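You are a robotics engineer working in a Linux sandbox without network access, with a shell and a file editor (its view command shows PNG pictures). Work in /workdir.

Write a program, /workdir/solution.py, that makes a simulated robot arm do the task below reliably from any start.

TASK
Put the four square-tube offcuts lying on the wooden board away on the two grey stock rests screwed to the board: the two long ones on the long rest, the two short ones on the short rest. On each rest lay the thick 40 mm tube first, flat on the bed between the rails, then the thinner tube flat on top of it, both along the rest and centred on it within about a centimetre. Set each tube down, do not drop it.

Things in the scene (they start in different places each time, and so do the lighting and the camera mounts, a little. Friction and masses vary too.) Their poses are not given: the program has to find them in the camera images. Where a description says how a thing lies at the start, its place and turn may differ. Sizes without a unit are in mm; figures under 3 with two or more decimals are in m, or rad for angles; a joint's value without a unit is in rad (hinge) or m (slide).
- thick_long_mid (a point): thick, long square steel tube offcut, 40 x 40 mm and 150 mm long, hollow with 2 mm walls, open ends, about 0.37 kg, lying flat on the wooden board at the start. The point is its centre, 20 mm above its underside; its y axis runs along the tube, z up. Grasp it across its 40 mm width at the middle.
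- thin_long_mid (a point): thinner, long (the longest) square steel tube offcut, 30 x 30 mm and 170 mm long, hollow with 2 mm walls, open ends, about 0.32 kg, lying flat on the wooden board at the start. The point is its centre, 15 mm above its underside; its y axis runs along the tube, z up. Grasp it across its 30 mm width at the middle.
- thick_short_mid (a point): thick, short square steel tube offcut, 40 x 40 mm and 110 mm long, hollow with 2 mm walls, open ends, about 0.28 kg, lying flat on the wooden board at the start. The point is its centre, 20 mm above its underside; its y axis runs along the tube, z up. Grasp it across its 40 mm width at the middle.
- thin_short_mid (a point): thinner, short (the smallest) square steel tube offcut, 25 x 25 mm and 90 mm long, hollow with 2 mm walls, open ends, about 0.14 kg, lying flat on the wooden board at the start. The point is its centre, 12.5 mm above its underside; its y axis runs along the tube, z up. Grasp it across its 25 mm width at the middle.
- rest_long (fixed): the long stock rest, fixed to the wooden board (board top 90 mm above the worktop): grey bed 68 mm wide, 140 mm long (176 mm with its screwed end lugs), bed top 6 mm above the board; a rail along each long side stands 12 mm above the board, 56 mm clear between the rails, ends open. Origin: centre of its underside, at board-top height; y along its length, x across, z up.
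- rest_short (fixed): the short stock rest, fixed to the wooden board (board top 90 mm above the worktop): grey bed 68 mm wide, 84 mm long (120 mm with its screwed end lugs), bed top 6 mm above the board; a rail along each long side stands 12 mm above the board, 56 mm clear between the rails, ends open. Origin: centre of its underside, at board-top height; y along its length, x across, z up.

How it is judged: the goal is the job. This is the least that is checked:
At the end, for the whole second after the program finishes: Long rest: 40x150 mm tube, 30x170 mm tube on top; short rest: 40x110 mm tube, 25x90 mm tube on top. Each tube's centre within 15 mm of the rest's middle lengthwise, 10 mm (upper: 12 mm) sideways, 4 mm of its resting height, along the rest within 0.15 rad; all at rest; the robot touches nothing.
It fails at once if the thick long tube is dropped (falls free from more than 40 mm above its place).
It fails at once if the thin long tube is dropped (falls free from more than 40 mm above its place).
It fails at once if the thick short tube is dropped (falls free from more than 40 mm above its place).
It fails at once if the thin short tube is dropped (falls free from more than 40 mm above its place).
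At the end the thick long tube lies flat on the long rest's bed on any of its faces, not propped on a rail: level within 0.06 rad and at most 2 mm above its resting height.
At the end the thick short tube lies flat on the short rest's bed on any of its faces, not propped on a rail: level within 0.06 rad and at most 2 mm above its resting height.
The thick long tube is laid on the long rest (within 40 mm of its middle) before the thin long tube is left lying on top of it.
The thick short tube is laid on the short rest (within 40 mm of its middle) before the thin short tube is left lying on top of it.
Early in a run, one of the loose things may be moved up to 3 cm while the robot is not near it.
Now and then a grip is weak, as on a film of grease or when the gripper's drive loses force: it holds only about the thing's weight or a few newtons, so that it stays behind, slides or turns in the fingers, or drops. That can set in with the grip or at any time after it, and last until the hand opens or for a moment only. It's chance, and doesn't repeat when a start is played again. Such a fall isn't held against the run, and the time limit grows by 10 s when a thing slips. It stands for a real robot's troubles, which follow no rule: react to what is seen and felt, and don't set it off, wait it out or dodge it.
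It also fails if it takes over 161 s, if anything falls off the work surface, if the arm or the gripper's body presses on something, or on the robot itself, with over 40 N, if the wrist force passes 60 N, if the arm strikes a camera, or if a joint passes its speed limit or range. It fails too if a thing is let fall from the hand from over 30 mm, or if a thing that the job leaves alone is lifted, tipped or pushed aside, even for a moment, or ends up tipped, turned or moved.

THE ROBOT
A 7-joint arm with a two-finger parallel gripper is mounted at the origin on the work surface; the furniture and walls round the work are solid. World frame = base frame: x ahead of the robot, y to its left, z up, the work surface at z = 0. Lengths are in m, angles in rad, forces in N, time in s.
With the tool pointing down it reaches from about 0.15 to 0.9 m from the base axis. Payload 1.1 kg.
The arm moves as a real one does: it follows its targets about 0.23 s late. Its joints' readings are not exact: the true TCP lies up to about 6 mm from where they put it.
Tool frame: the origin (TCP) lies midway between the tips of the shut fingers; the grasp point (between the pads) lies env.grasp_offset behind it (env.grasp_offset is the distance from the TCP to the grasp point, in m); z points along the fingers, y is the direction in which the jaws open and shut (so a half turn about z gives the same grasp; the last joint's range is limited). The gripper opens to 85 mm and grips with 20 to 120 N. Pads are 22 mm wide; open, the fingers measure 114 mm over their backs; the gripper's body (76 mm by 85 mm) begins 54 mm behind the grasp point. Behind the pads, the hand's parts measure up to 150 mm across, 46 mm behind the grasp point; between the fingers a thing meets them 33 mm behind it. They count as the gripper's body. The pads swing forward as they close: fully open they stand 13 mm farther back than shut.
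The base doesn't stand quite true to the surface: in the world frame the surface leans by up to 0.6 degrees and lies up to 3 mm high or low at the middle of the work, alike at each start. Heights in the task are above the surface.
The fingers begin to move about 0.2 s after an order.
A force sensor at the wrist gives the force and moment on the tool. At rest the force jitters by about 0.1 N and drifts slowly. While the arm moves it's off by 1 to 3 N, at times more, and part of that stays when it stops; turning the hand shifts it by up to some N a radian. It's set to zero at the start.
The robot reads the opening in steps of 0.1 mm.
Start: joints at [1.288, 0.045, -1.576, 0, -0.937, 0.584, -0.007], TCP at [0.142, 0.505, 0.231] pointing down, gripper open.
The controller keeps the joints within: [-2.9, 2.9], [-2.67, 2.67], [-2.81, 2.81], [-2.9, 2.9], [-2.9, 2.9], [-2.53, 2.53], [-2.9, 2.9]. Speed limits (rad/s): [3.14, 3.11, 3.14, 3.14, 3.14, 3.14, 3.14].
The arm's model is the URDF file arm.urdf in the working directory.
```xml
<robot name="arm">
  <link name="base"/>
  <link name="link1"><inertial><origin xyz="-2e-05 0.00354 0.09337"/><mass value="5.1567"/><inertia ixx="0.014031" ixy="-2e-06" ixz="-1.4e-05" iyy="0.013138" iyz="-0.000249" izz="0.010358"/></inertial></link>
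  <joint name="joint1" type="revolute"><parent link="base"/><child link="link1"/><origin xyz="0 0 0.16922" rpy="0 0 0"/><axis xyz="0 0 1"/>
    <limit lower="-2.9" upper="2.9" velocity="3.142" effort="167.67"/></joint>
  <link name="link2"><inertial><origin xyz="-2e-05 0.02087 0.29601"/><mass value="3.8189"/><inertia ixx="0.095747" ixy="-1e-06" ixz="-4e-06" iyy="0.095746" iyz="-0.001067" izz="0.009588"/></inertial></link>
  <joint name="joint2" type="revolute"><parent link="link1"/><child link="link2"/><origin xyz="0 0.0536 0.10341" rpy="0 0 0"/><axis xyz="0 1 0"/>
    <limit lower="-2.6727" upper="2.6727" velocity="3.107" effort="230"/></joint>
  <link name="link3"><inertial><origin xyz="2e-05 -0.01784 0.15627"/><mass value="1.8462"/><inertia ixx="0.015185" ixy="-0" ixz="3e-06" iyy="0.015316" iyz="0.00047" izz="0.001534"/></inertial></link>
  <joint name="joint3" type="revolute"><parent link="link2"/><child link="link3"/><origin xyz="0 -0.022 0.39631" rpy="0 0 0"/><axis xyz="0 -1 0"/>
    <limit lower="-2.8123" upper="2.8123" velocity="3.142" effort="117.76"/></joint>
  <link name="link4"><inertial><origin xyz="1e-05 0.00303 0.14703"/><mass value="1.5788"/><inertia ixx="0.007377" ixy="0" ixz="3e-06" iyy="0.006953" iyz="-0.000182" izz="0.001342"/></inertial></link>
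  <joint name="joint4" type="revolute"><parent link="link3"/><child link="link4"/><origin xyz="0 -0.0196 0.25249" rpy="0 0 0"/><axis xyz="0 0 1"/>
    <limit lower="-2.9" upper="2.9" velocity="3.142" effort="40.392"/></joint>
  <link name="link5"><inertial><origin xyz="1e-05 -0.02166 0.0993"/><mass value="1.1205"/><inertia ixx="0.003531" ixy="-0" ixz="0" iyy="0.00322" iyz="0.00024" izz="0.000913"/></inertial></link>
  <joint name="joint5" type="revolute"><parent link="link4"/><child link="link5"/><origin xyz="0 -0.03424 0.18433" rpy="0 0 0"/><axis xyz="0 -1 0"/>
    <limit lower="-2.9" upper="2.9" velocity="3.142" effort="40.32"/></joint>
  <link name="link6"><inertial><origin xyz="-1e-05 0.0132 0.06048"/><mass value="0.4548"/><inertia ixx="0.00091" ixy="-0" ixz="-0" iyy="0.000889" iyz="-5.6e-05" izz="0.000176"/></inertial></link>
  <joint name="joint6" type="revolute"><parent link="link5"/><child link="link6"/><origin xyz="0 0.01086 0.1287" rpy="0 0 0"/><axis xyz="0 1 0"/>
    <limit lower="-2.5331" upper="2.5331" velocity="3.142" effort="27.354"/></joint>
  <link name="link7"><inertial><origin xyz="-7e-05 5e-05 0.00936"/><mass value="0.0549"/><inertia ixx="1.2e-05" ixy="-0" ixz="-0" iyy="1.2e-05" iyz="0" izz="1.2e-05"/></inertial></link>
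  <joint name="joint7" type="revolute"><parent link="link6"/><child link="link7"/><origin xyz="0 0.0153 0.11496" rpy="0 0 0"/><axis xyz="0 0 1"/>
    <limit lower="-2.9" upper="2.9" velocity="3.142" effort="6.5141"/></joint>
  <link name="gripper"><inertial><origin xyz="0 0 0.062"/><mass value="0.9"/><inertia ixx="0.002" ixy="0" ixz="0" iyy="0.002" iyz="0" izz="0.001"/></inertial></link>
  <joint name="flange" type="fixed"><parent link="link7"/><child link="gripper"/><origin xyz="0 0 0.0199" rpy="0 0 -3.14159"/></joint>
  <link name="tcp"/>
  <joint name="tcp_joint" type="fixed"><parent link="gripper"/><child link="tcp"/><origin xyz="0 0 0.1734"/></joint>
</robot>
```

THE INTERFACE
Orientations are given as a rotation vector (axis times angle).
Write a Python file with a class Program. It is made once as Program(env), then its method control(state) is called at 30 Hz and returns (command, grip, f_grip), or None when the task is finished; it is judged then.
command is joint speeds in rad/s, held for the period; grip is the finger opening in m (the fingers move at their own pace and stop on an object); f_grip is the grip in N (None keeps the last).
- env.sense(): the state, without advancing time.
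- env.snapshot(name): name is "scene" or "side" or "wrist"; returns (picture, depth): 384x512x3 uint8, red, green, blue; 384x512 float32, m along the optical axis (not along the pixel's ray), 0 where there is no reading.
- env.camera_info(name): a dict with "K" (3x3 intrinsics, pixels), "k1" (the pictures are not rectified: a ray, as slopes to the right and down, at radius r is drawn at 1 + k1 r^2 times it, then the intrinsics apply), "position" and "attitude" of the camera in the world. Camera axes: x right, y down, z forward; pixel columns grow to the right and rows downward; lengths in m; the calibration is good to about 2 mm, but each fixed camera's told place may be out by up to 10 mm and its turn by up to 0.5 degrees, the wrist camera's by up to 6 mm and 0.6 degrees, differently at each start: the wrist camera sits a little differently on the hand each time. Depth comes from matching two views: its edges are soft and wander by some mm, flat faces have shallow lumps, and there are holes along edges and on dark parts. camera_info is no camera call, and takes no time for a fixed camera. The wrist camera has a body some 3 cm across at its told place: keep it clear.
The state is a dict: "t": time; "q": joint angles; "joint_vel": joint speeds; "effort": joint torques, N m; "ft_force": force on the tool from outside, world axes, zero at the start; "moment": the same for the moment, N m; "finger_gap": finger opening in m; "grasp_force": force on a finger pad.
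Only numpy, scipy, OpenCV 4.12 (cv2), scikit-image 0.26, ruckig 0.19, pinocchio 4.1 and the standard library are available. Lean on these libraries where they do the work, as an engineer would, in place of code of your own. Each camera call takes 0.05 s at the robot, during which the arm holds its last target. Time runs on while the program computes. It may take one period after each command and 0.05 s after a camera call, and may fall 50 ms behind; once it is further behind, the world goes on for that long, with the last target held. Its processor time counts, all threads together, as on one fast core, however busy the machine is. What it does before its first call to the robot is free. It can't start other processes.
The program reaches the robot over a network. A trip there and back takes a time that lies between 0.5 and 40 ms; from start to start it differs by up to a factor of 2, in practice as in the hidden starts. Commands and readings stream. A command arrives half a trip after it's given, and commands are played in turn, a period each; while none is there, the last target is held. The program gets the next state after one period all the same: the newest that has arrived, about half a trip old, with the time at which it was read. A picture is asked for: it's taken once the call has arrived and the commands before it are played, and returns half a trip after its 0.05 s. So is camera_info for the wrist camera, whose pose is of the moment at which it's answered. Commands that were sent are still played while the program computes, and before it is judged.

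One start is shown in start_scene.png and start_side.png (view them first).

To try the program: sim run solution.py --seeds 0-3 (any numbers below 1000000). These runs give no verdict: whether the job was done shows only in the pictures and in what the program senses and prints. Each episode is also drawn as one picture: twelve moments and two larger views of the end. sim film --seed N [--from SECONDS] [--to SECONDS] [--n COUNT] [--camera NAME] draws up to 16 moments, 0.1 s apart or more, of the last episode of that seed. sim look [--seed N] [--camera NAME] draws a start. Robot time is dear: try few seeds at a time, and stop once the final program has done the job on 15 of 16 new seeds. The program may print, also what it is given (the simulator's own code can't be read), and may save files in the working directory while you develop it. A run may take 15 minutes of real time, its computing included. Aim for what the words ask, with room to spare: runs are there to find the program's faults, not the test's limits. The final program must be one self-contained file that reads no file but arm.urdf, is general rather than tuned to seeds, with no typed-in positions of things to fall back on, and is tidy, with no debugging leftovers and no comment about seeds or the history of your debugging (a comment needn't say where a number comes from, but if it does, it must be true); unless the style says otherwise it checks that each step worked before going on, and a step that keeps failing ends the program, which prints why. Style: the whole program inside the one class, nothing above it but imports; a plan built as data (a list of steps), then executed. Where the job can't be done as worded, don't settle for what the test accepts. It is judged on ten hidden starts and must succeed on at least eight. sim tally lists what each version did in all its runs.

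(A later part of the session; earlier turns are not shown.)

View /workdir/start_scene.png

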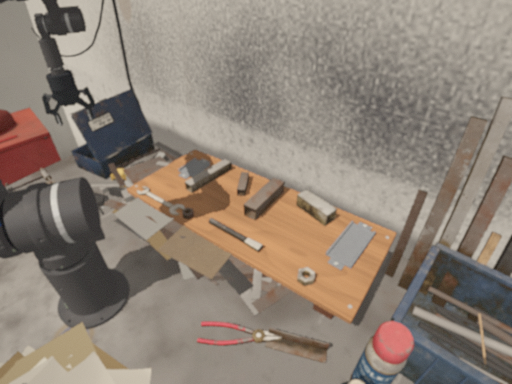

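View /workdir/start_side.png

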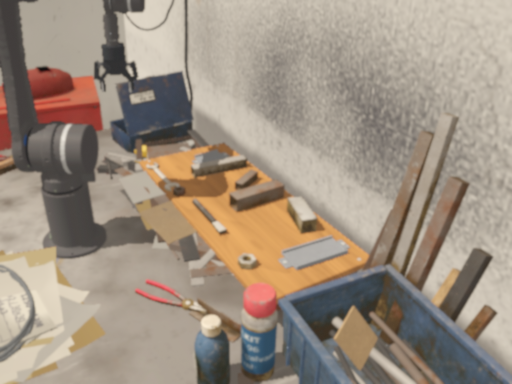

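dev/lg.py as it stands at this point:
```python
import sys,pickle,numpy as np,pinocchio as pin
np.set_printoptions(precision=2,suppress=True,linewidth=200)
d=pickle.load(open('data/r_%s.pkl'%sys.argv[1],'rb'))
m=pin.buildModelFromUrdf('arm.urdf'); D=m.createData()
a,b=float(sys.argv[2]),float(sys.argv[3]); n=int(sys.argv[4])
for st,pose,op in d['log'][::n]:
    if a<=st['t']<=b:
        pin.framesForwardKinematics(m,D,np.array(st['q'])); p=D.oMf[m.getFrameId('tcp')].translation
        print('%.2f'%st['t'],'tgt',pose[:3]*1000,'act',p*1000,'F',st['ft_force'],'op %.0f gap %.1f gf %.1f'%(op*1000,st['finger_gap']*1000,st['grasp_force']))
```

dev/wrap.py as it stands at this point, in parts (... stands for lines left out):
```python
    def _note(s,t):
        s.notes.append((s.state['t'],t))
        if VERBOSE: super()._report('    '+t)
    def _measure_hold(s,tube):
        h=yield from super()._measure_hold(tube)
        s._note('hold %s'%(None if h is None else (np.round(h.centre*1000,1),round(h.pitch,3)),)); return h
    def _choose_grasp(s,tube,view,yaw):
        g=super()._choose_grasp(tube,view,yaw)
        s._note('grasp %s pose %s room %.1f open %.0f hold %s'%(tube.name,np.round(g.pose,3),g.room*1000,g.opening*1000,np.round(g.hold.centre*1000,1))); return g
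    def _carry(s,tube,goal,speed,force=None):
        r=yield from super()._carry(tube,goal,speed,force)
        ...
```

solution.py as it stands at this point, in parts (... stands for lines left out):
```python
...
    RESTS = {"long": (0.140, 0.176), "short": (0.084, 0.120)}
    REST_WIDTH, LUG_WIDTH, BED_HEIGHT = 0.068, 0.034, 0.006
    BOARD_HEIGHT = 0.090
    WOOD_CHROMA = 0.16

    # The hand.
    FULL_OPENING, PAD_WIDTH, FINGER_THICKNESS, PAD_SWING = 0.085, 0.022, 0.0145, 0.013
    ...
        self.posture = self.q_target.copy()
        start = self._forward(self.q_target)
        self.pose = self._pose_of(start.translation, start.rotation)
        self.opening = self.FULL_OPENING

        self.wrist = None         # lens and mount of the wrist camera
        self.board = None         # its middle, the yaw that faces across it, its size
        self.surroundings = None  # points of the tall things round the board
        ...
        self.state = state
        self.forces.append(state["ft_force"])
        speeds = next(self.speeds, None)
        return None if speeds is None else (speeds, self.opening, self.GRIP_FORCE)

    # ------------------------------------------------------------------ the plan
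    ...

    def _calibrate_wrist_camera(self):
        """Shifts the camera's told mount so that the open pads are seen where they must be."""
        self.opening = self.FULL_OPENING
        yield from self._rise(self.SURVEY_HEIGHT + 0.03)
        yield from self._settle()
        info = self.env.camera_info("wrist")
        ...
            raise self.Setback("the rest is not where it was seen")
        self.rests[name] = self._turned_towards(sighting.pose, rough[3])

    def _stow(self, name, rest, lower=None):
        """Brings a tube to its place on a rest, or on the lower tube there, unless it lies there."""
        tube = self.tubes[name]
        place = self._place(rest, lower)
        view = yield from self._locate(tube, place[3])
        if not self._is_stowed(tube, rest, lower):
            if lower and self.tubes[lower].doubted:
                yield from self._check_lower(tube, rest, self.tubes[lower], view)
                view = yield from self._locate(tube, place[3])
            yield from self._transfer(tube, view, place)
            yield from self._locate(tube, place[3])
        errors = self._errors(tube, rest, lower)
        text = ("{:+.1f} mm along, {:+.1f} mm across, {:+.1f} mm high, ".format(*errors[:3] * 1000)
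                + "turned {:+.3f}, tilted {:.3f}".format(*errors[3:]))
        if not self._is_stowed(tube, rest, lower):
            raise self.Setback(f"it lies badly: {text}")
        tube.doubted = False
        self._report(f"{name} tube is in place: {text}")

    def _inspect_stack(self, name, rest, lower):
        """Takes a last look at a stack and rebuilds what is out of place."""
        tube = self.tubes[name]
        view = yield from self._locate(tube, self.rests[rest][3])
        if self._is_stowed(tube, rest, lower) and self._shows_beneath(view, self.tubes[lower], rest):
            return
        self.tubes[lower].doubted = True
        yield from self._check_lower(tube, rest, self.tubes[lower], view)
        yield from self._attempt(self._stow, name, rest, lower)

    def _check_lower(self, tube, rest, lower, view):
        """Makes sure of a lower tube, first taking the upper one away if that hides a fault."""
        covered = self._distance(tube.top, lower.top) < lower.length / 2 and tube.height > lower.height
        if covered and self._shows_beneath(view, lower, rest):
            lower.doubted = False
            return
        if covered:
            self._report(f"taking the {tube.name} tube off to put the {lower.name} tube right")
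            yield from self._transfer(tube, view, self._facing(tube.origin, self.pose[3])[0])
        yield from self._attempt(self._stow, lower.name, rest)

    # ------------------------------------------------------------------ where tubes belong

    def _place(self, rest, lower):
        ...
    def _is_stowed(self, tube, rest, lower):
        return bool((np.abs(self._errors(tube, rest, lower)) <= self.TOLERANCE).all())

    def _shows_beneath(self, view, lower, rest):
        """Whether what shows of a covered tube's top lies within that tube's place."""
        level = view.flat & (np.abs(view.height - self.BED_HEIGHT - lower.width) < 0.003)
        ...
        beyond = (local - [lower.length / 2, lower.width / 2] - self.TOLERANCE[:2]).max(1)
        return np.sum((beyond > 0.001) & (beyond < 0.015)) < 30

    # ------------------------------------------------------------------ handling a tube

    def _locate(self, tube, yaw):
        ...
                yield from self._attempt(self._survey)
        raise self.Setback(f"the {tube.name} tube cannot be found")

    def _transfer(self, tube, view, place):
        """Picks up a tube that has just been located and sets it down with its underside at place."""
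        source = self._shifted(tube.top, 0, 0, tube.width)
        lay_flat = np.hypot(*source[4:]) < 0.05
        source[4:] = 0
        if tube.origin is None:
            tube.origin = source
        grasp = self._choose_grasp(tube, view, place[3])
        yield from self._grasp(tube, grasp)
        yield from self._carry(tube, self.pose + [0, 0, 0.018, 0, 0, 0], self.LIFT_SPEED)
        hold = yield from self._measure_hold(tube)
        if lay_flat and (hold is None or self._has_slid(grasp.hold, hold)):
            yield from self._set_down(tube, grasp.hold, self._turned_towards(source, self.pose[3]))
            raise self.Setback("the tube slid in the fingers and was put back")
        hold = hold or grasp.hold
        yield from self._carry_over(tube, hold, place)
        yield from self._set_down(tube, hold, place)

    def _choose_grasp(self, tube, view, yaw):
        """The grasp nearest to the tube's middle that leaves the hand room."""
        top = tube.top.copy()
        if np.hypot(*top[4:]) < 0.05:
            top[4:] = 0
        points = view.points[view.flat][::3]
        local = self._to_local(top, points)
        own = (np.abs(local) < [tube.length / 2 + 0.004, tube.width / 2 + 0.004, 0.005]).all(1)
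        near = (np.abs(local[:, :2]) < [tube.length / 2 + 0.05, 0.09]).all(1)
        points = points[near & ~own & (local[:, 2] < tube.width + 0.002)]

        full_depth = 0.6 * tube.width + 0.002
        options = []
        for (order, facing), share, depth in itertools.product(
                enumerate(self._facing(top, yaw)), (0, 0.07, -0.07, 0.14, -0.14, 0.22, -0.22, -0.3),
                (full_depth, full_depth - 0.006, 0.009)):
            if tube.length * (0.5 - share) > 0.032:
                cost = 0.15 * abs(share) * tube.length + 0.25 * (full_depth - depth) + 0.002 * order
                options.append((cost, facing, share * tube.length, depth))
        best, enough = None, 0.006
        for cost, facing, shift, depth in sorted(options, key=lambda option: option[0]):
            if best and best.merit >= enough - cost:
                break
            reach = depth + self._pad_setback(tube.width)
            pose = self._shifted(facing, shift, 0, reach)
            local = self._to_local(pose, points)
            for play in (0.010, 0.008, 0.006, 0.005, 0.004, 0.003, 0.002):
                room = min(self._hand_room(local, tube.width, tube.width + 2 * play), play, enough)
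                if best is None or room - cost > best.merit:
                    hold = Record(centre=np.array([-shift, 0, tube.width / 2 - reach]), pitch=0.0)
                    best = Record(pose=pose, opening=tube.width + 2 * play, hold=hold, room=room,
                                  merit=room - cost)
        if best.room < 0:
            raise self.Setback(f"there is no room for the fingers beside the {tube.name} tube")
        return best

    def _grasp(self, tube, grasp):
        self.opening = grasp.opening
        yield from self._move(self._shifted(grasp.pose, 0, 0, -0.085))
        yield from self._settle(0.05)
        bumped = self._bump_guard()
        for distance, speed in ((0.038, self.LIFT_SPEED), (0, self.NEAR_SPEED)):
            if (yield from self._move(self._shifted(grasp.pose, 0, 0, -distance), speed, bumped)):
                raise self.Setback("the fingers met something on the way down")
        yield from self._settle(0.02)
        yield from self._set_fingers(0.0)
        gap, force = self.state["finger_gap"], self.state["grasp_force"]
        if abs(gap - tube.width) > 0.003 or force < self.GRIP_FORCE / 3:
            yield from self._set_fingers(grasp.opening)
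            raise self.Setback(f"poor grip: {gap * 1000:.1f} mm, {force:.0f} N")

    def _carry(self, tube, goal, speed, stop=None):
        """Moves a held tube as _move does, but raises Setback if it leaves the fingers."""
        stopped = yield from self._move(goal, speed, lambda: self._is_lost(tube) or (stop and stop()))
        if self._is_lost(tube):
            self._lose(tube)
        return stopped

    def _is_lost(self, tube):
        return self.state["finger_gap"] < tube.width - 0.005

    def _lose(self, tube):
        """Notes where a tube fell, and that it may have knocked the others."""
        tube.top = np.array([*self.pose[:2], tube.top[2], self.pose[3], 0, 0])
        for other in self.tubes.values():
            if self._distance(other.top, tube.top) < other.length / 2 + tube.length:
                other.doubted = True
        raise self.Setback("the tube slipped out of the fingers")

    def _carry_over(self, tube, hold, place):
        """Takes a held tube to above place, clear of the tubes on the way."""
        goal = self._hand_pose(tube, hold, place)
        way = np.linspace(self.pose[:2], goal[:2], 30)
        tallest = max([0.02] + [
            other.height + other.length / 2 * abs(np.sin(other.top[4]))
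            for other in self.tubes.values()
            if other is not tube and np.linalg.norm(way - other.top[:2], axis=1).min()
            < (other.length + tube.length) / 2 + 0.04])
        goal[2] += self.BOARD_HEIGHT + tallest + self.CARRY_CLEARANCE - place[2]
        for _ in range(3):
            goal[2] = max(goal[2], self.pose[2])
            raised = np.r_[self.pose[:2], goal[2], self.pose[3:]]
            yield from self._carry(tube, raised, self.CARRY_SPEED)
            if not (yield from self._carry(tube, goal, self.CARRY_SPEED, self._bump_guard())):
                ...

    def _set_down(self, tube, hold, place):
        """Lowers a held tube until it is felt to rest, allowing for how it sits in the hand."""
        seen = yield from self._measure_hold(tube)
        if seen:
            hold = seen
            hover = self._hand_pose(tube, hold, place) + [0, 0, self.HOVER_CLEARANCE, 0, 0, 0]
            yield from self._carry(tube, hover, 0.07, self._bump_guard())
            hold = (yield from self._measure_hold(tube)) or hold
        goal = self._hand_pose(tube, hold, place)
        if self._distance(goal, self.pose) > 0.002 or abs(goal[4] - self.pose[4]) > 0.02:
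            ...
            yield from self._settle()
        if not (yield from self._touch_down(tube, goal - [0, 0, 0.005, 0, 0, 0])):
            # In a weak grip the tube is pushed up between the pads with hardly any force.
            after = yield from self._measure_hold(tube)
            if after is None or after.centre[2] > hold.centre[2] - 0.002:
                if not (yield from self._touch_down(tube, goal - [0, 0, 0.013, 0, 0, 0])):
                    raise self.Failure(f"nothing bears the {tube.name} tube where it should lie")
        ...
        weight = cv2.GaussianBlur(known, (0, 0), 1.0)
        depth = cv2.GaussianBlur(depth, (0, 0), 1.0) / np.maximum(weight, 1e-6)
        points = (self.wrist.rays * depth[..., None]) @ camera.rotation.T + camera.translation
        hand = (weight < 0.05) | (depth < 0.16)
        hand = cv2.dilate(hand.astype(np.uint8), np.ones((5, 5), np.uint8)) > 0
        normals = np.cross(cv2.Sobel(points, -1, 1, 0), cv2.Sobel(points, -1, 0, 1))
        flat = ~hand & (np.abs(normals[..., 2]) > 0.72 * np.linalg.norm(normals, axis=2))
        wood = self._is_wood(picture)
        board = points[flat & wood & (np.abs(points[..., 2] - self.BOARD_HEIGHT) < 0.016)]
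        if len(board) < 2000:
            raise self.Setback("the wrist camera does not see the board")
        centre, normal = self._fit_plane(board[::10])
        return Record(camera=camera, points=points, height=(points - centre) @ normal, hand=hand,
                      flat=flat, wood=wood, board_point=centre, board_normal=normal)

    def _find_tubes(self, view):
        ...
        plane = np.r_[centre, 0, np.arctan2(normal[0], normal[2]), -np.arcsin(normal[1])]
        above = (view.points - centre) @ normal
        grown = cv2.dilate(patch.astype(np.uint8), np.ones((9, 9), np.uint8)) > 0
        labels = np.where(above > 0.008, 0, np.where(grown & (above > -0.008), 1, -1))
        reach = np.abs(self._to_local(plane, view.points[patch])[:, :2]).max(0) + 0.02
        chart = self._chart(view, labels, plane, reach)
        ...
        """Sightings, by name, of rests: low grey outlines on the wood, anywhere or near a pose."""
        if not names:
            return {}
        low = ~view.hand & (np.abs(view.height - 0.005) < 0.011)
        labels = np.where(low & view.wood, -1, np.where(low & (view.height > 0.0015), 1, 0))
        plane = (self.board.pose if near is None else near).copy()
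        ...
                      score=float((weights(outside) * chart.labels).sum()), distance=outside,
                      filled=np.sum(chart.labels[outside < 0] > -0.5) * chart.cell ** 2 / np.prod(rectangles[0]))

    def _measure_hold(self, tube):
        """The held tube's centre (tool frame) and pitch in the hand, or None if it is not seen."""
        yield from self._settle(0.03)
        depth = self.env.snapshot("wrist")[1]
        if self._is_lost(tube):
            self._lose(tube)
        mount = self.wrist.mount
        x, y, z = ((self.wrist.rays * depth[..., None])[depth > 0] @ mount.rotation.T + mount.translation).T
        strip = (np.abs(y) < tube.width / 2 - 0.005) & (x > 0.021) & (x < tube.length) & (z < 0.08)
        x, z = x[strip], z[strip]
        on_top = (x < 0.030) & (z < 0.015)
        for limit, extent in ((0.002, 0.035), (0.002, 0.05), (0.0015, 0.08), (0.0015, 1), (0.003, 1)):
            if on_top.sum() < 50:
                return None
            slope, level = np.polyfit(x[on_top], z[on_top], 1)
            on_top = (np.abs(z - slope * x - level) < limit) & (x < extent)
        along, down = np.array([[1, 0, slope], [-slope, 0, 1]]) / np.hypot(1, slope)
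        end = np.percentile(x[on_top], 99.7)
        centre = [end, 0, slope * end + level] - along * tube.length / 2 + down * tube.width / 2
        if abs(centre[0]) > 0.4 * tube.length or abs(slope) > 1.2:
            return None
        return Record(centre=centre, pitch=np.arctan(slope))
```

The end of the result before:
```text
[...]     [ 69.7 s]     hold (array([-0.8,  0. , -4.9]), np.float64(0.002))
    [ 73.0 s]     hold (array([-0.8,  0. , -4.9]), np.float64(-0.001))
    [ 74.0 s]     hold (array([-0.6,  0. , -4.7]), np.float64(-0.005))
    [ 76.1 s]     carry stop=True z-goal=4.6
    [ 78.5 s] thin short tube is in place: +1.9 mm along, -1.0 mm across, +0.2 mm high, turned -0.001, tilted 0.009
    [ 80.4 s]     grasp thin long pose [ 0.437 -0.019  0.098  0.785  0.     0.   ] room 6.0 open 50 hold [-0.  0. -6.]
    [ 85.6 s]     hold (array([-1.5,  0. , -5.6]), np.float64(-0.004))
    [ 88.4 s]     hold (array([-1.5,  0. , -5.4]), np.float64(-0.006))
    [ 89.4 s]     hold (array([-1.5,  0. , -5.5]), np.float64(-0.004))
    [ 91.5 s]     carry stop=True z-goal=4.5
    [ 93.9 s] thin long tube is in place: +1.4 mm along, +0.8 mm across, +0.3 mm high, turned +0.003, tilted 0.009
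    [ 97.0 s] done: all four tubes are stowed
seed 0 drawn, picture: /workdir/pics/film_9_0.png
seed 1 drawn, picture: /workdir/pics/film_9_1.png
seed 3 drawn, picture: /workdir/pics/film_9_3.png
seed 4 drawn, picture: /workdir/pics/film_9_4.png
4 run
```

```bash
cd /workdir; python3 dev/lg.py 215826971 49.0 52.2 2; echo; python3 dev/lg.py 215827046 19.3 22 2; echo;  python3 dev/lg.py 215827046 28.6 30 2; echo; python3 dev/lg.py 215826977 35.2 36.7 2; sim film --seed 1 --from 50 --to 53 --n 12 --camera side
```

```text
49.05 tgt [451.4   -7.94  96.04] act [452.38  -7.98  96.83] F [-2.48 -0.25 13.33] op 0 gap 24.1 gf 43.9
49.12 tgt [451.4   -7.94  96.04] act [452.38  -7.98  96.84] F [-2.76 -0.5  12.94] op 0 gap 24.1 gf 43.9
49.18 tgt [451.4   -7.94  96.13] act [452.38  -7.98  96.83] F [-2.95 -0.5  13.21] op 0 gap 24.1 gf 43.9
49.25 tgt [451.4   -7.94  96.76] act [452.38  -7.98  96.84] F [-2.94 -0.62 13.33] op 0 gap 24.1 gf 43.9
49.32 tgt [451.4   -7.94  98.43] act [452.37  -7.98  96.83] F [-2.79 -0.52 13.18] op 0 gap 24.1 gf 43.9
49.38 tgt [451.4   -7.94 101.21] act [452.38  -7.98  96.83] F [-2.64 -0.39 13.23] op 0 gap 24.1 gf 43.9
49.45 tgt [451.4   -7.94 104.59] act [452.38  -7.98  96.83] F [-2.77 -0.57 13.32] op 0 gap 24.1 gf 43.9
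49.52 tgt [451.4   -7.94 108.04] act [452.38  -7.98  96.83] F [-2.53 -0.71 13.11] op 0 gap 24.1 gf 43.9
49.58 tgt [451.4   -7.94 111.02] act [452.23  -7.95  96.88] F [ 0.26  0.19 -0.9 ] op 0 gap 24.1 gf 42.2
49.65 tgt [451.4   -7.94 113.02] act [450.36  -7.91  97.71] F [-1.47 -0.68 -2.13] op 0 gap 24.1 gf 42.1
49.72 tgt [451.4   -7.94 113.87] act [449.56  -7.89 100.69] F [-0.04 -1.17 -1.19] op 0 gap 24.1 gf 42.1
49.78 tgt [451.4   -7.94 114.04] act [450.52  -7.91 104.79] F [ 0.16 -0.5  -1.26] op 0 gap 24.1 gf 42.1
49.85 tgt [451.4   -7.94 114.04] act [451.52  -7.94 108.51] F [ 0.28 -0.23 -0.87] op 0 gap 24.1 gf 42.1
49.92 tgt [451.4   -7.94 114.04] act [452.03  -7.95 111.1 ] F [-0.35  0.16 -0.48] op 0 gap 24.1 gf 42.1
49.98 tgt [451.4   -7.94 114.04] act [452.12  -7.95 112.6 ] F [-0.56 -0.21 -0.92] op 0 gap 24.1 gf 42.1
50.05 tgt [451.4   -7.94 114.04] act [452.03  -7.95 113.39] F [-0.33  0.04 -1.  ] op 0 gap 24.1 gf 42.1
50.18 tgt [451.4   -7.94 114.29] act [451.89  -7.95 114.05] F [-0.57  0.06 -1.21] op 0 gap 24.1 gf 42.1
50.25 tgt [451.4   -7.94 116.02] act [451.87  -7.95 114.23] F [-0.09  0.01 -0.92] op 0 gap 24.1 gf 42.1
50.32 tgt [451.4   -7.94 120.66] act [451.86  -7.95 114.4 ] F [-0.4   0.07 -1.1 ] op 0 gap 24.1 gf 42.1
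50.38 tgt [451.4   -7.94 128.65] act [451.75  -7.94 114.85] F [-0.13 -0.08 -0.77] op 0 gap 24.1 gf 42.1
50.45 tgt [451.4   -7.94 138.84] act [451.5   -7.94 116.26] F [-0.6   0.01 -1.3 ] op 0 gap 24.1 gf 42.1
50.52 tgt [451.4   -7.94 149.76] act [451.25  -7.93 119.52] F [-0.33 -0.31 -1.26] op 0 gap 24.1 gf 42.1
50.58 tgt [451.4   -7.94 159.92] act [451.25  -7.93 125.15] F [ 0.24  0.19 -1.75] op 0 gap 24.1 gf 42.1
50.65 tgt [451.4   -7.94 167.84] act [451.57  -7.94 132.97] F [ 0.2   0.63 -0.75] op 0 gap 24.1 gf 42.1
50.72 tgt [451.4   -7.94 172.4 ] act [452.08  -7.95 142.16] F [-0.24  0.09 -1.15] op 0 gap 24.1 gf 42.1
50.78 tgt [451.4   -7.94 174.07] act [452.61  -7.97 151.55] F [-0.29 -0.22 -0.17] op 0 gap 24.1 gf 42.1
50.85 tgt [451.4   -7.94 174.3 ] act [453.    -7.98 159.83] F [ 0.34  0.12 -0.63] op 0 gap 24.1 gf 42.1
50.92 tgt [451.63  -8.18 174.3 ] act [453.12  -7.98 166.04] F [0.96 0.78 0.16] op 0 gap 24.1 gf 42.1
50.98 tgt [452.29  -9.91 174.3 ] act [452.9   -7.98 169.95] F [-0.86  0.38  0.02] op 0 gap 24.1 gf 42.1
51.05 tgt [452.96 -14.55 174.3 ] act [452.5   -7.97 172.03] F [-0.48  0.11 -0.78] op 0 gap 24.1 gf 42.1
51.12 tgt [453.63 -22.73 174.3 ] act [452.28  -7.96 173.06] F [-0.31  0.27 -1.68] op 0 gap 24.1 gf 42.1
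51.18 tgt [454.3  -34.45 174.3 ] act [452.45  -8.75 173.91] F [-0.46  1.03 -1.5 ] op 0 gap 24.7 gf 17.6
51.25 tgt [454.98 -49.19 174.3 ] act [453.06 -11.96 174.94] F [-0.59  1.08 -1.89] op 0 gap 24.8 gf 8.0
51.32 tgt [455.65 -65.54 174.3 ] act [454.01 -18.09 176.18] F [-0.04  2.35  0.48] op 0 gap 22.5 gf 0.0
51.38 tgt [455.65 -80.72 174.3 ] act [455.03 -27.26 176.9 ] F [0.92 0.95 0.09] op 0 gap 11.7 gf 0.0
51.45 tgt [455.34 -88.44 174.3 ] act [455.79 -38.95 177.01] F [-1.35  0.22  0.55] op 0 gap 1.3 gf 0.0
51.52 tgt [455.02 -87.27 174.3 ] act [456.31 -52.22 176.96] F [ 0.53 -1.42  1.21] op 0 gap 0.0 gf 0.0
51.58 tgt [454.71 -77.22 174.3 ] act [456.47 -64.96 176.88] F [-0.22 -0.65  0.15] op 0 gap 0.0 gf 0.0
51.65 tgt [454.4  -58.87 174.3 ] act [456.27 -74.36 176.75] F [-0.81 -0.95  0.6 ] op 0 gap 0.0 gf 0.0
51.72 tgt [454.08 -38.41 174.3 ] act [455.87 -78.07 176.41] F [-0.61 -0.99 -0.36] op 0 gap 0.0 gf 0.0
51.78 tgt [453.77 -24.26 174.3 ] act [456.29 -75.6  176.42] F [-0.92 -0.12 -0.2 ] op 0 gap 0.0 gf 0.0
51.85 tgt [453.45 -18.9  174.3 ] act [457.32 -66.41 176.31] F [ 1.1  -1.99  2.15] op 0 gap 0.0 gf 0.0
51.92 tgt [453.33 -18.61 174.3 ] act [457.6  -53.42 175.98] F [-0.42 -1.2   0.66] op 0 gap 0.0 gf 0.0
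51.98 tgt [453.33 -18.61 174.55] act [457.46 -41.09 175.88] F [-0.35  1.09  0.48] op 0 gap 0.0 gf 0.0
52.05 tgt [453.33 -18.61 176.28] act [457.09 -32.01 175.86] F [-1.8   0.79  0.31] op 0 gap 0.0 gf 0.0
52.12 tgt [453.33 -18.61 180.92] act [456.41 -26.31 175.72] F [-0.46 -0.26 -0.25] op 0 gap 0.0 gf 0.0
52.18 tgt [453.33 -18.61 189.  ] act [455.42 -23.06 175.83] F [-0.32  0.04  0.64] op 0 gap 0.0 gf 0.0

19.32 tgt [446.56 142.51 102.17] act [447.14 142.71 102.87] F [0.24 0.32 0.14] op 0 gap 60.0 gf 0.0
19.38 tgt [446.56 142.51 102.17] act [447.13 142.71 102.85] F [0.12 0.18 0.19] op 0 gap 58.5 gf 0.0
19.45 tgt [446.56 142.51 102.17] act [447.12 142.7  102.84] F [-0.16  0.34  0.  ] op 0 gap 49.3 gf 0.0
19.52 tgt [446.56 142.51 102.17] act [447.15 142.74 102.91] F [ 1.02 -1.83 30.49] op 0 gap 39.6 gf 28.2
19.58 tgt [446.56 142.51 102.17] act [447.54 142.85 102.99] F [-1.14 -1.92 11.68] op 0 gap 39.4 gf 44.2
19.65 tgt [446.56 142.51 102.18] act [447.55 142.86 102.99] F [-1.38 -1.49 12.48] op 0 gap 39.4 gf 44.2
19.72 tgt [446.56 142.51 102.47] act [447.54 142.88 102.87] F [0.55 0.01 2.89] op 0 gap 39.4 gf 43.3
19.78 tgt [446.56 142.51 103.56] act [447.5  142.88 102.83] F [-0.21  0.93 -1.37] op 0 gap 39.7 gf 20.2
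19.85 tgt [446.56 142.51 105.84] act [447.49 142.88 102.82] F [ 0.37  0.7  -0.82] op 0 gap 39.9 gf 10.1
19.92 tgt [446.56 142.51 108.99] act [447.48 142.88 102.81] F [ 0.19  0.88 -0.58] op 0 gap 39.9 gf 9.4
19.98 tgt [446.56 142.51 112.47] act [447.48 142.88 102.81] F [ 0.36  0.93 -0.7 ] op 0 gap 39.9 gf 9.3
20.05 tgt [446.56 142.51 115.75] act [447.41 142.85 102.82] F [ 1.35  0.79 -0.09] op 0 gap 39.9 gf 9.3
20.12 tgt [446.56 142.51 118.31] act [446.   142.41 103.47] F [ 0.47  0.72 -1.08] op 0 gap 39.9 gf 9.0
20.18 tgt [446.56 142.51 119.69] act [445.12 142.13 106.15] F [ 0.87 -0.04 -0.41] op 0 gap 39.9 gf 8.2
20.25 tgt [446.56 142.51 120.13] act [445.35 142.22 109.99] F [-0.25  0.81 -0.12] op 0 gap 39.9 gf 7.2
20.32 tgt [446.56 142.51 120.17] act [446.06 142.44 113.71] F [-0.18 -0.18 -0.15] op 0 gap 39.9 gf 6.3
20.38 tgt [446.56 142.51 120.17] act [446.72 142.65 116.57] F [ 0.21  0.78 -0.75] op 0 gap 39.7 gf 8.7
20.45 tgt [446.56 142.51 120.17] act [446.96 142.72 118.36] F [ 0.2   0.91 -0.38] op 0 gap 39.7 gf 9.3
20.52 tgt [446.56 142.51 120.17] act [446.98 142.73 119.33] F [ 0.    0.83 -0.52] op 0 gap 39.7 gf 9.3
20.58 tgt [446.56 142.51 120.17] act [446.98 142.73 119.84] F [-0.01  0.21 -0.67] op 0 gap 39.7 gf 9.3
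20.72 tgt [446.56 142.51 120.17] act [446.99 142.72 120.35] F [ 0.05  0.3  -0.68] op 0 gap 39.7 gf 9.3
20.78 tgt [446.56 142.51 120.17] act [446.99 142.73 120.48] F [-0.11  0.55 -0.87] op 0 gap 39.7 gf 9.3
20.85 tgt [446.56 142.51 120.17] act [446.99 142.73 120.57] F [-0.19  0.45 -0.68] op 0 gap 39.7 gf 9.3
20.98 tgt [446.57 142.52 120.26] act [446.99 142.73 120.68] F [-0.2   0.63 -0.57] op 0 gap 39.7 gf 9.3
21.05 tgt [446.61 142.6  120.88] act [446.99 142.73 120.71] F [-0.16  0.55 -0.62] op 0 gap 39.7 gf 9.3
21.12 tgt [446.73 142.79 122.49] act [447.   142.73 120.75] F [-0.36  0.64 -0.73] op 0 gap 39.7 gf 9.3
21.18 tgt [446.9  143.09 124.89] act [446.99 142.73 120.9 ] F [-0.35  0.67 -0.65] op 0 gap 39.7 gf 9.3
21.25 tgt [447.09 143.41 127.53] act [446.99 142.73 121.4 ] F [-0.52  0.58 -0.47] op 0 gap 39.7 gf 9.3
21.32 tgt [447.26 143.7  129.9 ] act [447.05 142.83 122.48] F [ 0.02  0.53 -0.48] op 0 gap 39.7 gf 9.3
21.38 tgt [447.37 143.89 131.46] act [447.19 143.06 124.18] F [ 0.11  0.44 -0.69] op 0 gap 39.7 gf 9.3
21.45 tgt [447.41 143.96 132.04] act [447.36 143.34 126.26] F [-0.07  0.74 -0.75] op 0 gap 39.6 gf 9.3
21.52 tgt [447.41 143.97 132.12] act [447.59 143.64 128.37] F [-0.82  0.99 -0.51] op 0 gap 39.1 gf 9.3
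21.58 tgt [447.41 143.97 132.12] act [448.32 144.03 130.39] F [-0.91  0.69  0.76] op 0 gap 31.0 gf 0.0
21.65 tgt [447.41 143.97 132.12] act [448.5  144.19 131.62] F [0.32 0.78 0.43] op 0 gap 20.3 gf 0.0
21.72 tgt [447.41 143.97 132.12] act [448.29 144.19 132.16] F [0.01 0.7  0.25] op 0 gap 9.6 gf 0.0
21.78 tgt [447.41 143.97 132.15] act [448.09 144.17 132.36] F [0.11 0.62 0.37] op 0 gap 0.4 gf 0.0
21.92 tgt [447.41 143.97 132.95] act [447.9  144.14 132.52] F [0.17 0.56 0.48] op 0 gap 0.0 gf 0.0
21.98 tgt [447.41 143.97 135.97] act [447.87 144.14 132.59] F [0.07 0.53 0.71] op 0 gap 0.0 gf 0.0

28.65 tgt [447.36 142.33 120.27] act [447.65 142.33 115.88] F [-0.04  0.14 -2.02] op 0 gap 39.3 gf 42.0
28.72 tgt [447.36 142.33 120.27] act [447.99 142.44 118.04] F [ 0.02 -0.45 -2.63] op 0 gap 39.3 gf 42.0
28.78 tgt [447.36 142.33 120.27] act [447.99 142.43 119.19] F [ 0.44  0.75 -3.18] op 0 gap 39.3 gf 42.0
28.85 tgt [447.36 142.33 120.3 ] act [447.89 142.4  119.79] F [ 0.24  0.16 -3.45] op 0 gap 39.3 gf 42.0
28.98 tgt [447.36 142.33 121.1 ] act [447.8  142.37 120.34] F [-0.22  0.4  -3.21] op 0 gap 39.4 gf 37.4
29.05 tgt [447.36 142.33 124.13] act [447.81 142.38 120.52] F [-0.02  0.46 -2.98] op 0 gap 39.4 gf 36.8
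29.12 tgt [447.36 142.33 130.46] act [447.77 142.36 120.77] F [ 0.21  0.81 -3.37] op 0 gap 39.4 gf 36.7
29.18 tgt [447.36 142.33 139.34] act [447.6  142.31 121.6 ] F [ 0.28  0.71 -3.24] op 0 gap 39.4 gf 36.6
29.25 tgt [447.36 142.33 149.32] act [447.34 142.24 123.82] F [-0.79 -0.16 -4.38] op 0 gap 39.4 gf 35.7
29.32 tgt [447.36 142.33 158.9 ] act [447.24 142.21 128.19] F [-0.16 -1.09 -3.09] op 0 gap 39.4 gf 31.8
29.38 tgt [447.36 142.33 166.61] act [447.5  142.28 134.8 ] F [ 0.05  0.76 -1.9 ] op 0 gap 39.4 gf 22.0
29.45 tgt [447.36 142.33 170.92] act [448.17 142.49 143.15] F [0.74 0.97 0.38] op 0 gap 33.1 gf 0.0
29.52 tgt [447.36 142.33 168.08] act [448.87 142.7  151.98] F [ 0.59 -0.54 -0.32] op 0 gap 22.5 gf 0.0
29.58 tgt [447.36 142.33 157.25] act [449.25 142.82 159.7 ] F [-0.65 -0.01 -0.05] op 0 gap 11.8 gf 0.0
29.65 tgt [447.36 142.33 145.26] act [449.57 142.92 164.71] F [0.53 0.68 0.37] op 0 gap 1.3 gf 0.0
29.72 tgt [447.36 142.33 140.09] act [449.63 142.94 165.46] F [-0.31 -0.31 -1.07] op 0 gap 0.0 gf 0.0
29.78 tgt [447.36 142.33 139.83] act [449.05 142.76 163.95] F [ 0.63 -0.56  1.73] op 0 gap 0.0 gf 0.0
29.85 tgt [447.36 142.33 140.08] act [449.28 142.83 158.31] F [ 1.36 -0.19  0.93] op 0 gap 0.0 gf 0.0
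29.92 tgt [447.36 142.33 141.8 ] act [448.33 142.54 151.65] F [ 0.04  0.34 -0.3 ] op 0 gap 0.0 gf 0.0
29.98 tgt [447.36 142.33 146.44] act [447.37 142.24 146.77] F [ 0.58 -0.38 -0.11] op 0 gap 0.0 gf 0.0

35.25 tgt [411.48 131.06 102.45] act [412.09 131.14 103.11] F [ 0.04 -0.41 -0.53] op 0 gap 59.4 gf 0.0
35.32 tgt [411.48 131.06 102.45] act [412.08 131.14 103.1 ] F [ 0.17 -0.42 -0.62] op 0 gap 50.5 gf 0.0
35.38 tgt [411.48 131.06 102.45] act [412.08 131.12 103.09] F [ 0.17 -0.82  2.3 ] op 0 gap 40.6 gf 2.0
35.45 tgt [411.48 131.06 102.45] act [412.43 131.25 103.26] F [-2.23 -1.81 13.89] op 0 gap 39.4 gf 42.9
35.52 tgt [411.48 131.06 102.45] act [412.44 131.25 103.26] F [-2.26 -1.77 13.57] op 0 gap 39.4 gf 42.9
35.58 tgt [411.48 131.06 102.54] act [412.43 131.25 103.26] F [-2.27 -1.91 13.54] op 0 gap 39.4 gf 42.9
35.65 tgt [411.48 131.06 103.16] act [412.44 131.25 103.26] F [-2.34 -1.96 13.55] op 0 gap 39.4 gf 42.9
35.72 tgt [411.48 131.06 104.83] act [412.44 131.25 103.27] F [-2.07 -1.91 13.73] op 0 gap 39.4 gf 42.9
35.78 tgt [411.48 131.06 107.61] act [412.43 131.25 103.26] F [-2.41 -1.95 13.76] op 0 gap 39.4 gf 42.9
35.85 tgt [411.48 131.06 110.99] act [412.44 131.25 103.26] F [-2.33 -1.81 13.62] op 0 gap 39.4 gf 42.9
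35.92 tgt [411.48 131.06 114.44] act [412.44 131.25 103.27] F [-2.19 -1.97 13.67] op 0 gap 39.4 gf 42.9
35.98 tgt [411.48 131.06 117.43] act [412.38 131.28 103.26] F [ 1.14 -0.4  -0.52] op 0 gap 39.4 gf 41.2
36.05 tgt [411.48 131.06 119.42] act [410.74 130.87 103.85] F [ 0.16 -0.65 -3.38] op 0 gap 39.4 gf 34.0
36.12 tgt [411.48 131.06 120.27] act [409.45 130.48 106.51] F [-0.49  0.24 -2.71] op 0 gap 39.7 gf 21.7
36.18 tgt [411.48 131.06 120.45] act [410.26 130.73 110.53] F [ 0.06  0.86 -2.31] op 0 gap 39.1 gf 47.6
36.25 tgt [411.48 131.06 120.45] act [411.34 131.06 114.36] F [ 0.    0.39 -2.5 ] op 0 gap 39.1 gf 47.6
36.32 tgt [411.48 131.06 120.45] act [411.96 131.25 117.17] F [ 0.71 -0.18 -2.84] op 0 gap 39.1 gf 47.6
36.38 tgt [411.48 131.06 120.45] act [412.12 131.3  118.82] F [ 0.27  0.07 -2.99] op 0 gap 39.1 gf 47.6
36.45 tgt [411.48 131.06 120.45] act [412.05 131.28 119.68] F [-0.08 -0.54 -2.62] op 0 gap 39.1 gf 47.6
36.60 tgt [411.48 131.06 120.45] act [411.9  131.24 120.46] F [-0.02 -0.25 -3.01] op 0 gap 39.1 gf 47.6
36.67 tgt [411.48 131.06 120.45] act [411.9  131.24 120.63] F [-0.12 -0.26 -2.85] op 0 gap 39.1 gf 47.6
picture: /workdir/pics/part_0_1.png
```

View /workdir/pics/part_0_1.png

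```bash
cd /workdir; python3 - <<'E'
s=open('solution.py').read()
def rep(a,b):
    global s
    assert s.count(a)==1,(s.count(a),a)
    s=s.replace(a,b)
def between(a,b,new):
    global s
    i=s.index(a); j=s.index(b,i); s=s[:i]+new+s[j:]

between("    def _stow(self","    # ------------------------------------------------------------------ where",'''    def _stow(self, name, rest, lower=None):
        """Brings a tube to its place on a rest, or on the lower tube there, unless it lies there."""
        tube = self.tubes[name]
        place = self._place(rest, lower)
        view = yield from self._locate(tube, place[3])
        if lower and self.tubes[lower].doubted:
            yield from self._secure_lower(self.tubes[lower], rest, tube)
            view = yield from self._locate(tube, place[3])
        if not self._is_stowed(tube, rest, lower):
            yield from self._transfer(tube, view, place)
            yield from self._locate(tube, place[3])
        errors = self._errors(tube, rest, lower)
        text = ("{:+.1f} mm along, {:+.1f} mm across, {:+.1f} mm high, ".format(*errors[:3] * 1000)
                + "turned {:+.3f}, tilted {:.3f}".format(*errors[3:]))
        if not self._is_stowed(tube, rest, lower):
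            raise self.Setback(f"it lies badly: {text}")
        tube.doubted = False
        self._report(f"the {name} tube is in place: {text}")

    def _inspect_stack(self, name, rest, lower):
        """Takes a last look at both tubes of a stack and puts right what is out of place."""
        self.tubes[lower].doubted = True
        yield from self._stow(name, rest, lower)

    def _secure_lower(self, lower, rest, upper):
        """Checks a lower tube and stows it again if need be, first taking the upper one off it."""
        view = yield from self._view_from(self._look_pose(self.rests[rest]))
        if not self._lies_true(view, lower, rest, upper):
            self._report(f"the {lower.name} tube has been knocked out of place")
            if upper.origin is not None and upper.height > upper.width + 0.004:
                view = yield from self._locate(upper, self.pose[3])
                yield from self._transfer(upper, view, self._facing(upper.origin, self.pose[3])[0])
            yield from self._attempt(self._stow, lower.name, rest)
        lower.doubted = False

''')
between("    def _shows_beneath(","    # ------------------------------------------------------------------ handling",'''    def _lies_true(self, view, lower, rest, upper):
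        """Whether a lower tube, as far as the upper one lets it be seen, fills its place and no more."""
        shown = view.flat & ~self._on_top_of(upper, view.points)
        above = view.height[shown] - self.BED_HEIGHT - lower.width
        beyond = (np.abs(self._to_local(self.rests[rest], view.points[shown])[:, :2])
                  - [lower.length / 2, lower.width / 2])
        slack = self.TOLERANCE[:2] + 0.002
        lacking = (beyond < -slack).all(1) & (np.abs(above) > 0.004)
        astray = (beyond > slack).any(1) & (beyond < slack + 0.012).all(1) & (np.abs(above) < 0.008)
        return np.sum(lacking | astray) < 40

    def _on_top_of(self, tube, points):
        """Which points belong to a tube's top face or its blurred edges."""
        half = [tube.length / 2 + 0.004, tube.width / 2 + 0.004, 0.005]
        return (np.abs(self._to_local(tube.top, points)) < half).all(-1)

''')
between("    def _transfer(self","    def _carry(self",'''    def _transfer(self, tube, view, place):
        """Picks up a tube that has just been located and sets it down with its underside at place."""
        lies_level = np.hypot(*tube.top[4:]) < 0.05
        top = np.r_[tube.top[:4], 0, 0] if lies_level else tube.top
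        source = self._shifted(top, 0, 0, tube.width)
        if tube.origin is None and lies_level:
            tube.origin = source
        obstacles = view.points[view.flat & ~self._on_top_of(tube, view.points)][::3]
        local = self._to_local(top, obstacles)
        obstacles = obstacles[(np.abs(local[:, 1]) < 0.09) & (local[:, 2] < tube.width + 0.002)]

        grasp = self._choose_grasp(tube, top, obstacles, place[3])
        if grasp.room < 0.002:
            yield from self._push_clear(tube, top, obstacles, place[3])
            if grasp.room < -0.002:
                raise self.Setback(f"there is no room for the fingers beside the {tube.name} tube")
        yield from self._grasp(tube, grasp)
        yield from self._carry(tube, self.pose + [0, 0, 0.018, 0, 0, 0], self.LIFT_SPEED)
        hold = yield from self._measure_hold(tube, grasp.hold)
        if lies_level and (hold is None or self._has_slid(grasp.hold, hold)):
            yield from self._set_down(tube, grasp.hold, self._turned_towards(source, self.pose[3]))
            raise self.Setback("the tube slid in the fingers and was put back")
        hold = hold or grasp.hold
        yield from self._carry_over(tube, hold, place)
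        yield from self._set_down(tube, hold, place)

    def _choose_grasp(self, tube, top, obstacles, yaw):
        """The grasp nearest to the tube's middle that leaves the hand room."""
        full_depth = 0.6 * tube.width + 0.002
        options = []
        for (order, facing), share, depth in itertools.product(
                enumerate(self._facing(top, yaw)), (0, 0.07, -0.07, 0.14, -0.14, 0.22, -0.22, 0.28, -0.28),
                (full_depth, full_depth - 0.005, 0.009)):
            if tube.length * (0.5 - share) > 0.032:  # the camera has to see some of the tube
                cost = 0.15 * abs(share) * tube.length + 0.3 * (full_depth - depth) + 0.002 * order
                options.append((cost, facing, share * tube.length, depth))
        best, enough = None, 0.006
        for cost, facing, shift, depth in sorted(options, key=lambda option: option[0]):
            if best and best.merit >= enough - cost:
                break
            reach = depth + self._pad_setback(tube.width)
            pose = self._shifted(facing, shift, 0, reach)
            local = self._to_local(pose, obstacles)
            local = local[np.abs(local[:, 0] - 0.025) < 0.08]
            for play in (0.010, 0.008, 0.006, 0.005, 0.004, 0.003, 0.002):
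                room = min(self._hand_room(local, tube.width, tube.width + 2 * play), play, enough)
                merit = room - cost - 5 * max(0, 0.003 - room)
                if best is None or merit > best.merit:
                    best = Record(pose=pose, opening=tube.width + 2 * play, room=room, merit=merit,
                                  force=self.GRIP_FORCE + 800 * abs(shift),
                                  hold=Record(centre=np.array([-shift, 0, tube.width / 2 - reach]), pitch=0.0))
        return best

    def _push_clear(self, tube, top, obstacles, yaw):
        """Pushes a hemmed-in tube lengthwise to where it can be grasped, if there is such a lane."""
        x, y, z = self._to_local(top, obstacles).T
        in_line = (np.abs(y) < tube.width / 2 - 0.001) & (z < tube.width - 0.0025)
        for distance, way in itertools.product((0.03, 0.05, 0.07, 0.09), (1, -1)):
            pushed = self._shifted(top, way * distance, 0, 0)
            ahead = way * x - tube.length / 2
            if (np.sum(in_line & (ahead > 0) & (ahead < distance + 0.012)) > 5
                    or (np.abs(self._to_local(self.board.pose, pushed[:3])[:2]) > self.board.size / 2 - 0.06).any()
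                    or self._choose_grasp(tube, pushed, obstacles, yaw).room < 0.004):
                continue
            for aside in (0, 0.006, -0.006):
                behind = -way * (tube.length + self.PAD_WIDTH) / 2
                start = self._facing(self._shifted(top, behind - way * 0.006, aside, 0.012), yaw)[0]
                end = np.r_[self._shifted(pushed, behind, aside, 0.012)[:3], start[3:]]
                if min(self._hand_room(self._to_local(pose, obstacles), 0, 0)
                       for pose in np.linspace(start, end, 6)) > 0.002:
                    yield from self._reach_down(start, 0.0)
                    yield from self._move(end, self.NEAR_SPEED, self._bump_guard())
                    yield from self._move(self._shifted(end, 0, 0, -0.03), self.LIFT_SPEED)
                    tube.top = pushed
                    raise self.Setback("the tube was hemmed in and has been pushed clear")

    def _reach_down(self, pose, opening):
        """Brings the empty hand to a pose along the fingers, the last stretch slowly."""
        self.opening = opening
        yield from self._move(self._shifted(pose, 0, 0, -0.085))
        yield from self._settle(0.05)
        bumped = self._bump_guard()
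        for distance, speed in ((0.038, self.LIFT_SPEED), (0, self.NEAR_SPEED)):
            if (yield from self._move(self._shifted(pose, 0, 0, -distance), speed, bumped)):
                raise self.Setback("the fingers met something on the way down")
        yield from self._settle(0.02)

    def _grasp(self, tube, grasp):
        yield from self._reach_down(grasp.pose, grasp.opening)
        self.grip_force = grasp.force
        yield from self._set_fingers(0.0)
        gap, force = self.state["finger_gap"], self.state["grasp_force"]
        if abs(gap - tube.width) > 0.003 or force < self.GRIP_FORCE / 3:
            yield from self._set_fingers(grasp.opening)
            raise self.Setback(f"poor grip: {gap * 1000:.1f} mm, {force:.0f} N")

''')
rep("(speeds, self.opening, self.GRIP_FORCE)","(speeds, self.opening, self.grip_force)")
rep('''        self.opening = self.FULL_OPENING

        self.wrist''','''        self.opening, self.grip_force = self.FULL_OPENING, self.GRIP_FORCE

        self.wrist''')
rep("raised = np.r_[self.pose[:2], goal[2], self.pose[3:]]","raised = np.r_[self.pose[:2], goal[2], self.pose[3], goal[4:]]")
rep('''        seen = yield from self._measure_hold(tube)
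''','''        seen = yield from self._measure_hold(tube, hold)
''')
rep('''            hover = self._hand_pose(tube, hold, place) + [0, 0, self.HOVER_CLEARANCE, 0, 0, 0]
''','''            hover = self._hand_pose(tube, hold, place)
            hover[2] = min(hover[2] + self.HOVER_CLEARANCE, self.pose[2])
''')
rep("hold = (yield from self._measure_hold(tube)) or hold","hold = (yield from self._measure_hold(tube, hold)) or hold")
rep("after = yield from self._measure_hold(tube)\n","after = yield from self._measure_hold(tube, hold)\n")
rep("def _measure_hold(self, tube):","def _measure_hold(self, tube, expected):")
between("        mount = self.wrist.mount\n        x, y, z","        if abs(centre[0]) > 0.4",'''        mount = self.wrist.mount
        x, y, z = np.moveaxis((self.wrist.rays * depth[..., None]) @ mount.rotation.T + mount.translation, 2, 0)
        strip = (depth > 0) & (np.abs(y) < tube.width / 2 - 0.005) & (x > 0.021)
        on_top = strip & (x < 0.030) & (z < 0.02)
        for limit, extent in ((0.002, 0.035), (0.002, 0.05), (0.0015, 0.08), (0.0015, 1), (0.003, 1)):
            if on_top.sum() < 50:
                return None
            slope, level = np.polyfit(x[on_top], z[on_top], 1)
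            on_top = strip & (np.abs(z - slope * x - level) < limit) & (x < extent)
        parts = ndimage.label(ndimage.binary_dilation(on_top))[0]
        on_top &= parts == np.bincount(parts[on_top]).argmax()
        along, down = np.array([[1, 0, slope], [-slope, 0, 1]]) / np.hypot(1, slope)
        end = np.percentile(x[on_top], 99.7) + self.EDGE_BLUR
        centre = [end, 0, slope * end + level] - along * tube.length / 2 + down * tube.width / 2
        if on_top[:3].any():  # the tube's end is out of the picture
            centre += along * max(0, (expected.centre - centre) @ along)
''')
rep("    WOOD_CHROMA = 0.16\n","    WOOD_CHROMA = 0.16  # least (red - blue) / (red + green + blue) of wood\n    EDGE_BLUR = 0.0015  # how far short of a close edge the depth image ends a face\n")
between("        hand = (weight < 0.05)","        wood = self._is_wood(picture)\n        board",'''        square = np.ones((5, 5), np.uint8)
        hand = cv2.dilate((known * (depth < 0.16)).astype(np.uint8), square) > 0
        unknown = hand | (cv2.dilate((weight < 0.05).astype(np.uint8), square[:3, :3]) > 0)
        normals = np.cross(cv2.Sobel(points, -1, 1, 0), cv2.Sobel(points, -1, 0, 1))
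        flat = ~unknown & (np.abs(normals[..., 2]) > 0.72 * np.linalg.norm(normals, axis=2))
''')
rep("                      flat=flat, wood=wood,","                      unknown=unknown, flat=flat, wood=wood,")
rep("labels = np.where(above > 0.008, 0,","labels = np.where(view.unknown | (above > 0.008), 0,")
rep("low = ~view.hand & (","low = ~view.unknown & (")
open('solution.py','w').write(s)
w=open('dev/wrap.py').read()
w=w.replace("_measure_hold(s,tube)","_measure_hold(s,tube,e)").replace("_measure_hold(tube)","_measure_hold(tube,e)")
w=w.replace('''    def _choose_grasp(s,tube,view,yaw):
        g=super()._choose_grasp(tube,view,yaw)
''','''    def _grasp(s,tube,g):
''').replace("np.round(g.hold.centre*1000,1))); return g","np.round(g.hold.centre*1000,1))); yield from super()._grasp(tube,g)")
open('dev/wrap.py','w').write(w)
E
cat > dev/inject.py <<'E'

# Awkward placements made on purpose, to exercise the recovery paths.
_Dev=Program
class Program(_Dev):
    def _make_plan(s):
        p=super()._make_plan()
        return SCENARIO(s,p)
    def _put(s,name,ref,x,y,up,turn):
        x,y,up,turn=map(float,(x,y,up,turn))
        t=s.tubes[name]
        if ref in s.tubes:
            r=s.tubes[ref]; yield from s._locate(r,0.3); base=s._shifted(np.r_[r.top[:4],0,0],0,0,r.height)
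        else: base=s._shifted(s.rests[ref],0,0,0.006)
        pl=s._shifted(base,x,y,-up); pl[3]+=turn; pl=s._facing(pl,0.3)[0]
        v=yield from s._locate(t,pl[3])
        yield from s._transfer(t,v,pl)
        for o in s.tubes.values(): o.doubted=True
        yield from s._rise()
        s._report('INJECTED %s'%name)
E
cat > dev/s1.py <<'E'
def SCENARIO(s,p):
    return p[:5]+[(s._put,('thick long','thick short','0','0.043','0','0'))]+p[5:7]+[(s._put,('thin short','short','0.0','0.048','0','0'))]+p[7:]
E
cat solution.py dev/wrap.py dev/inject.py dev/s1.py > dev/d.py; sim run dev/d.py --seeds 3
```

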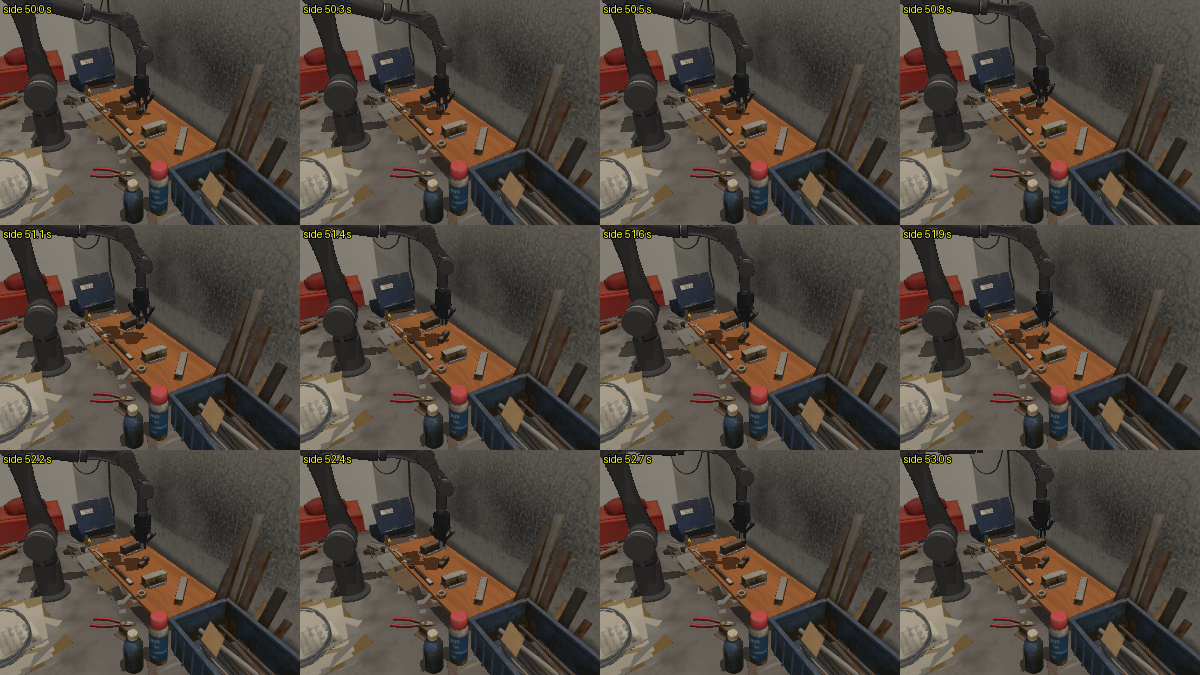

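```text
seed 3: stopped at 39.23 s: the force at the wrist passed 60 N (39.23 s, 1.01 s of it while the program computed)
  peaks (forces smoothed over 0.04 s; joint_speed as a share of its limit): {'wrist_N': 61.09, 'joint_speed': 0.32}
  printed:
    id 216136030
    [ 16.3 s]     grasp thick long pose [ 0.586 -0.242  0.099 -1.158  0.     0.   ] room 6.0 open 56 hold [-0.  0. -8.]
    [ 21.5 s]     hold (array([0.6, 0. , 9.8]), np.float64(0.009))
    [ 21.8 s]     hold (array([ 0.6,  0. , 10.4]), np.float64(0.008))
    [ 22.3 s]     hold (array([ 0.6,  0. , 11.1]), np.float64(0.008))
    [ 23.1 s]     carry stop=True z-goal=2.3
    [ 24.5 s] put thick long / thick short / 0 / 0.043 / 0 / 0: the tube slid in the fingers and was put back
    [ 29.8 s]     grasp thick long pose [ 0.588 -0.241  0.099 -1.159  0.     0.   ] room 6.0 open 56 hold [-0.  0. -8.]
    [ 35.0 s]     hold (array([-0. ,  0. , -7.1]), np.float64(0.007))
    [ 37.9 s]     hold (array([-0. ,  0. , -7.1]), np.float64(0.007))
seed 3 drawn, picture: /workdir/pics/film_10_3.png
1 run
```

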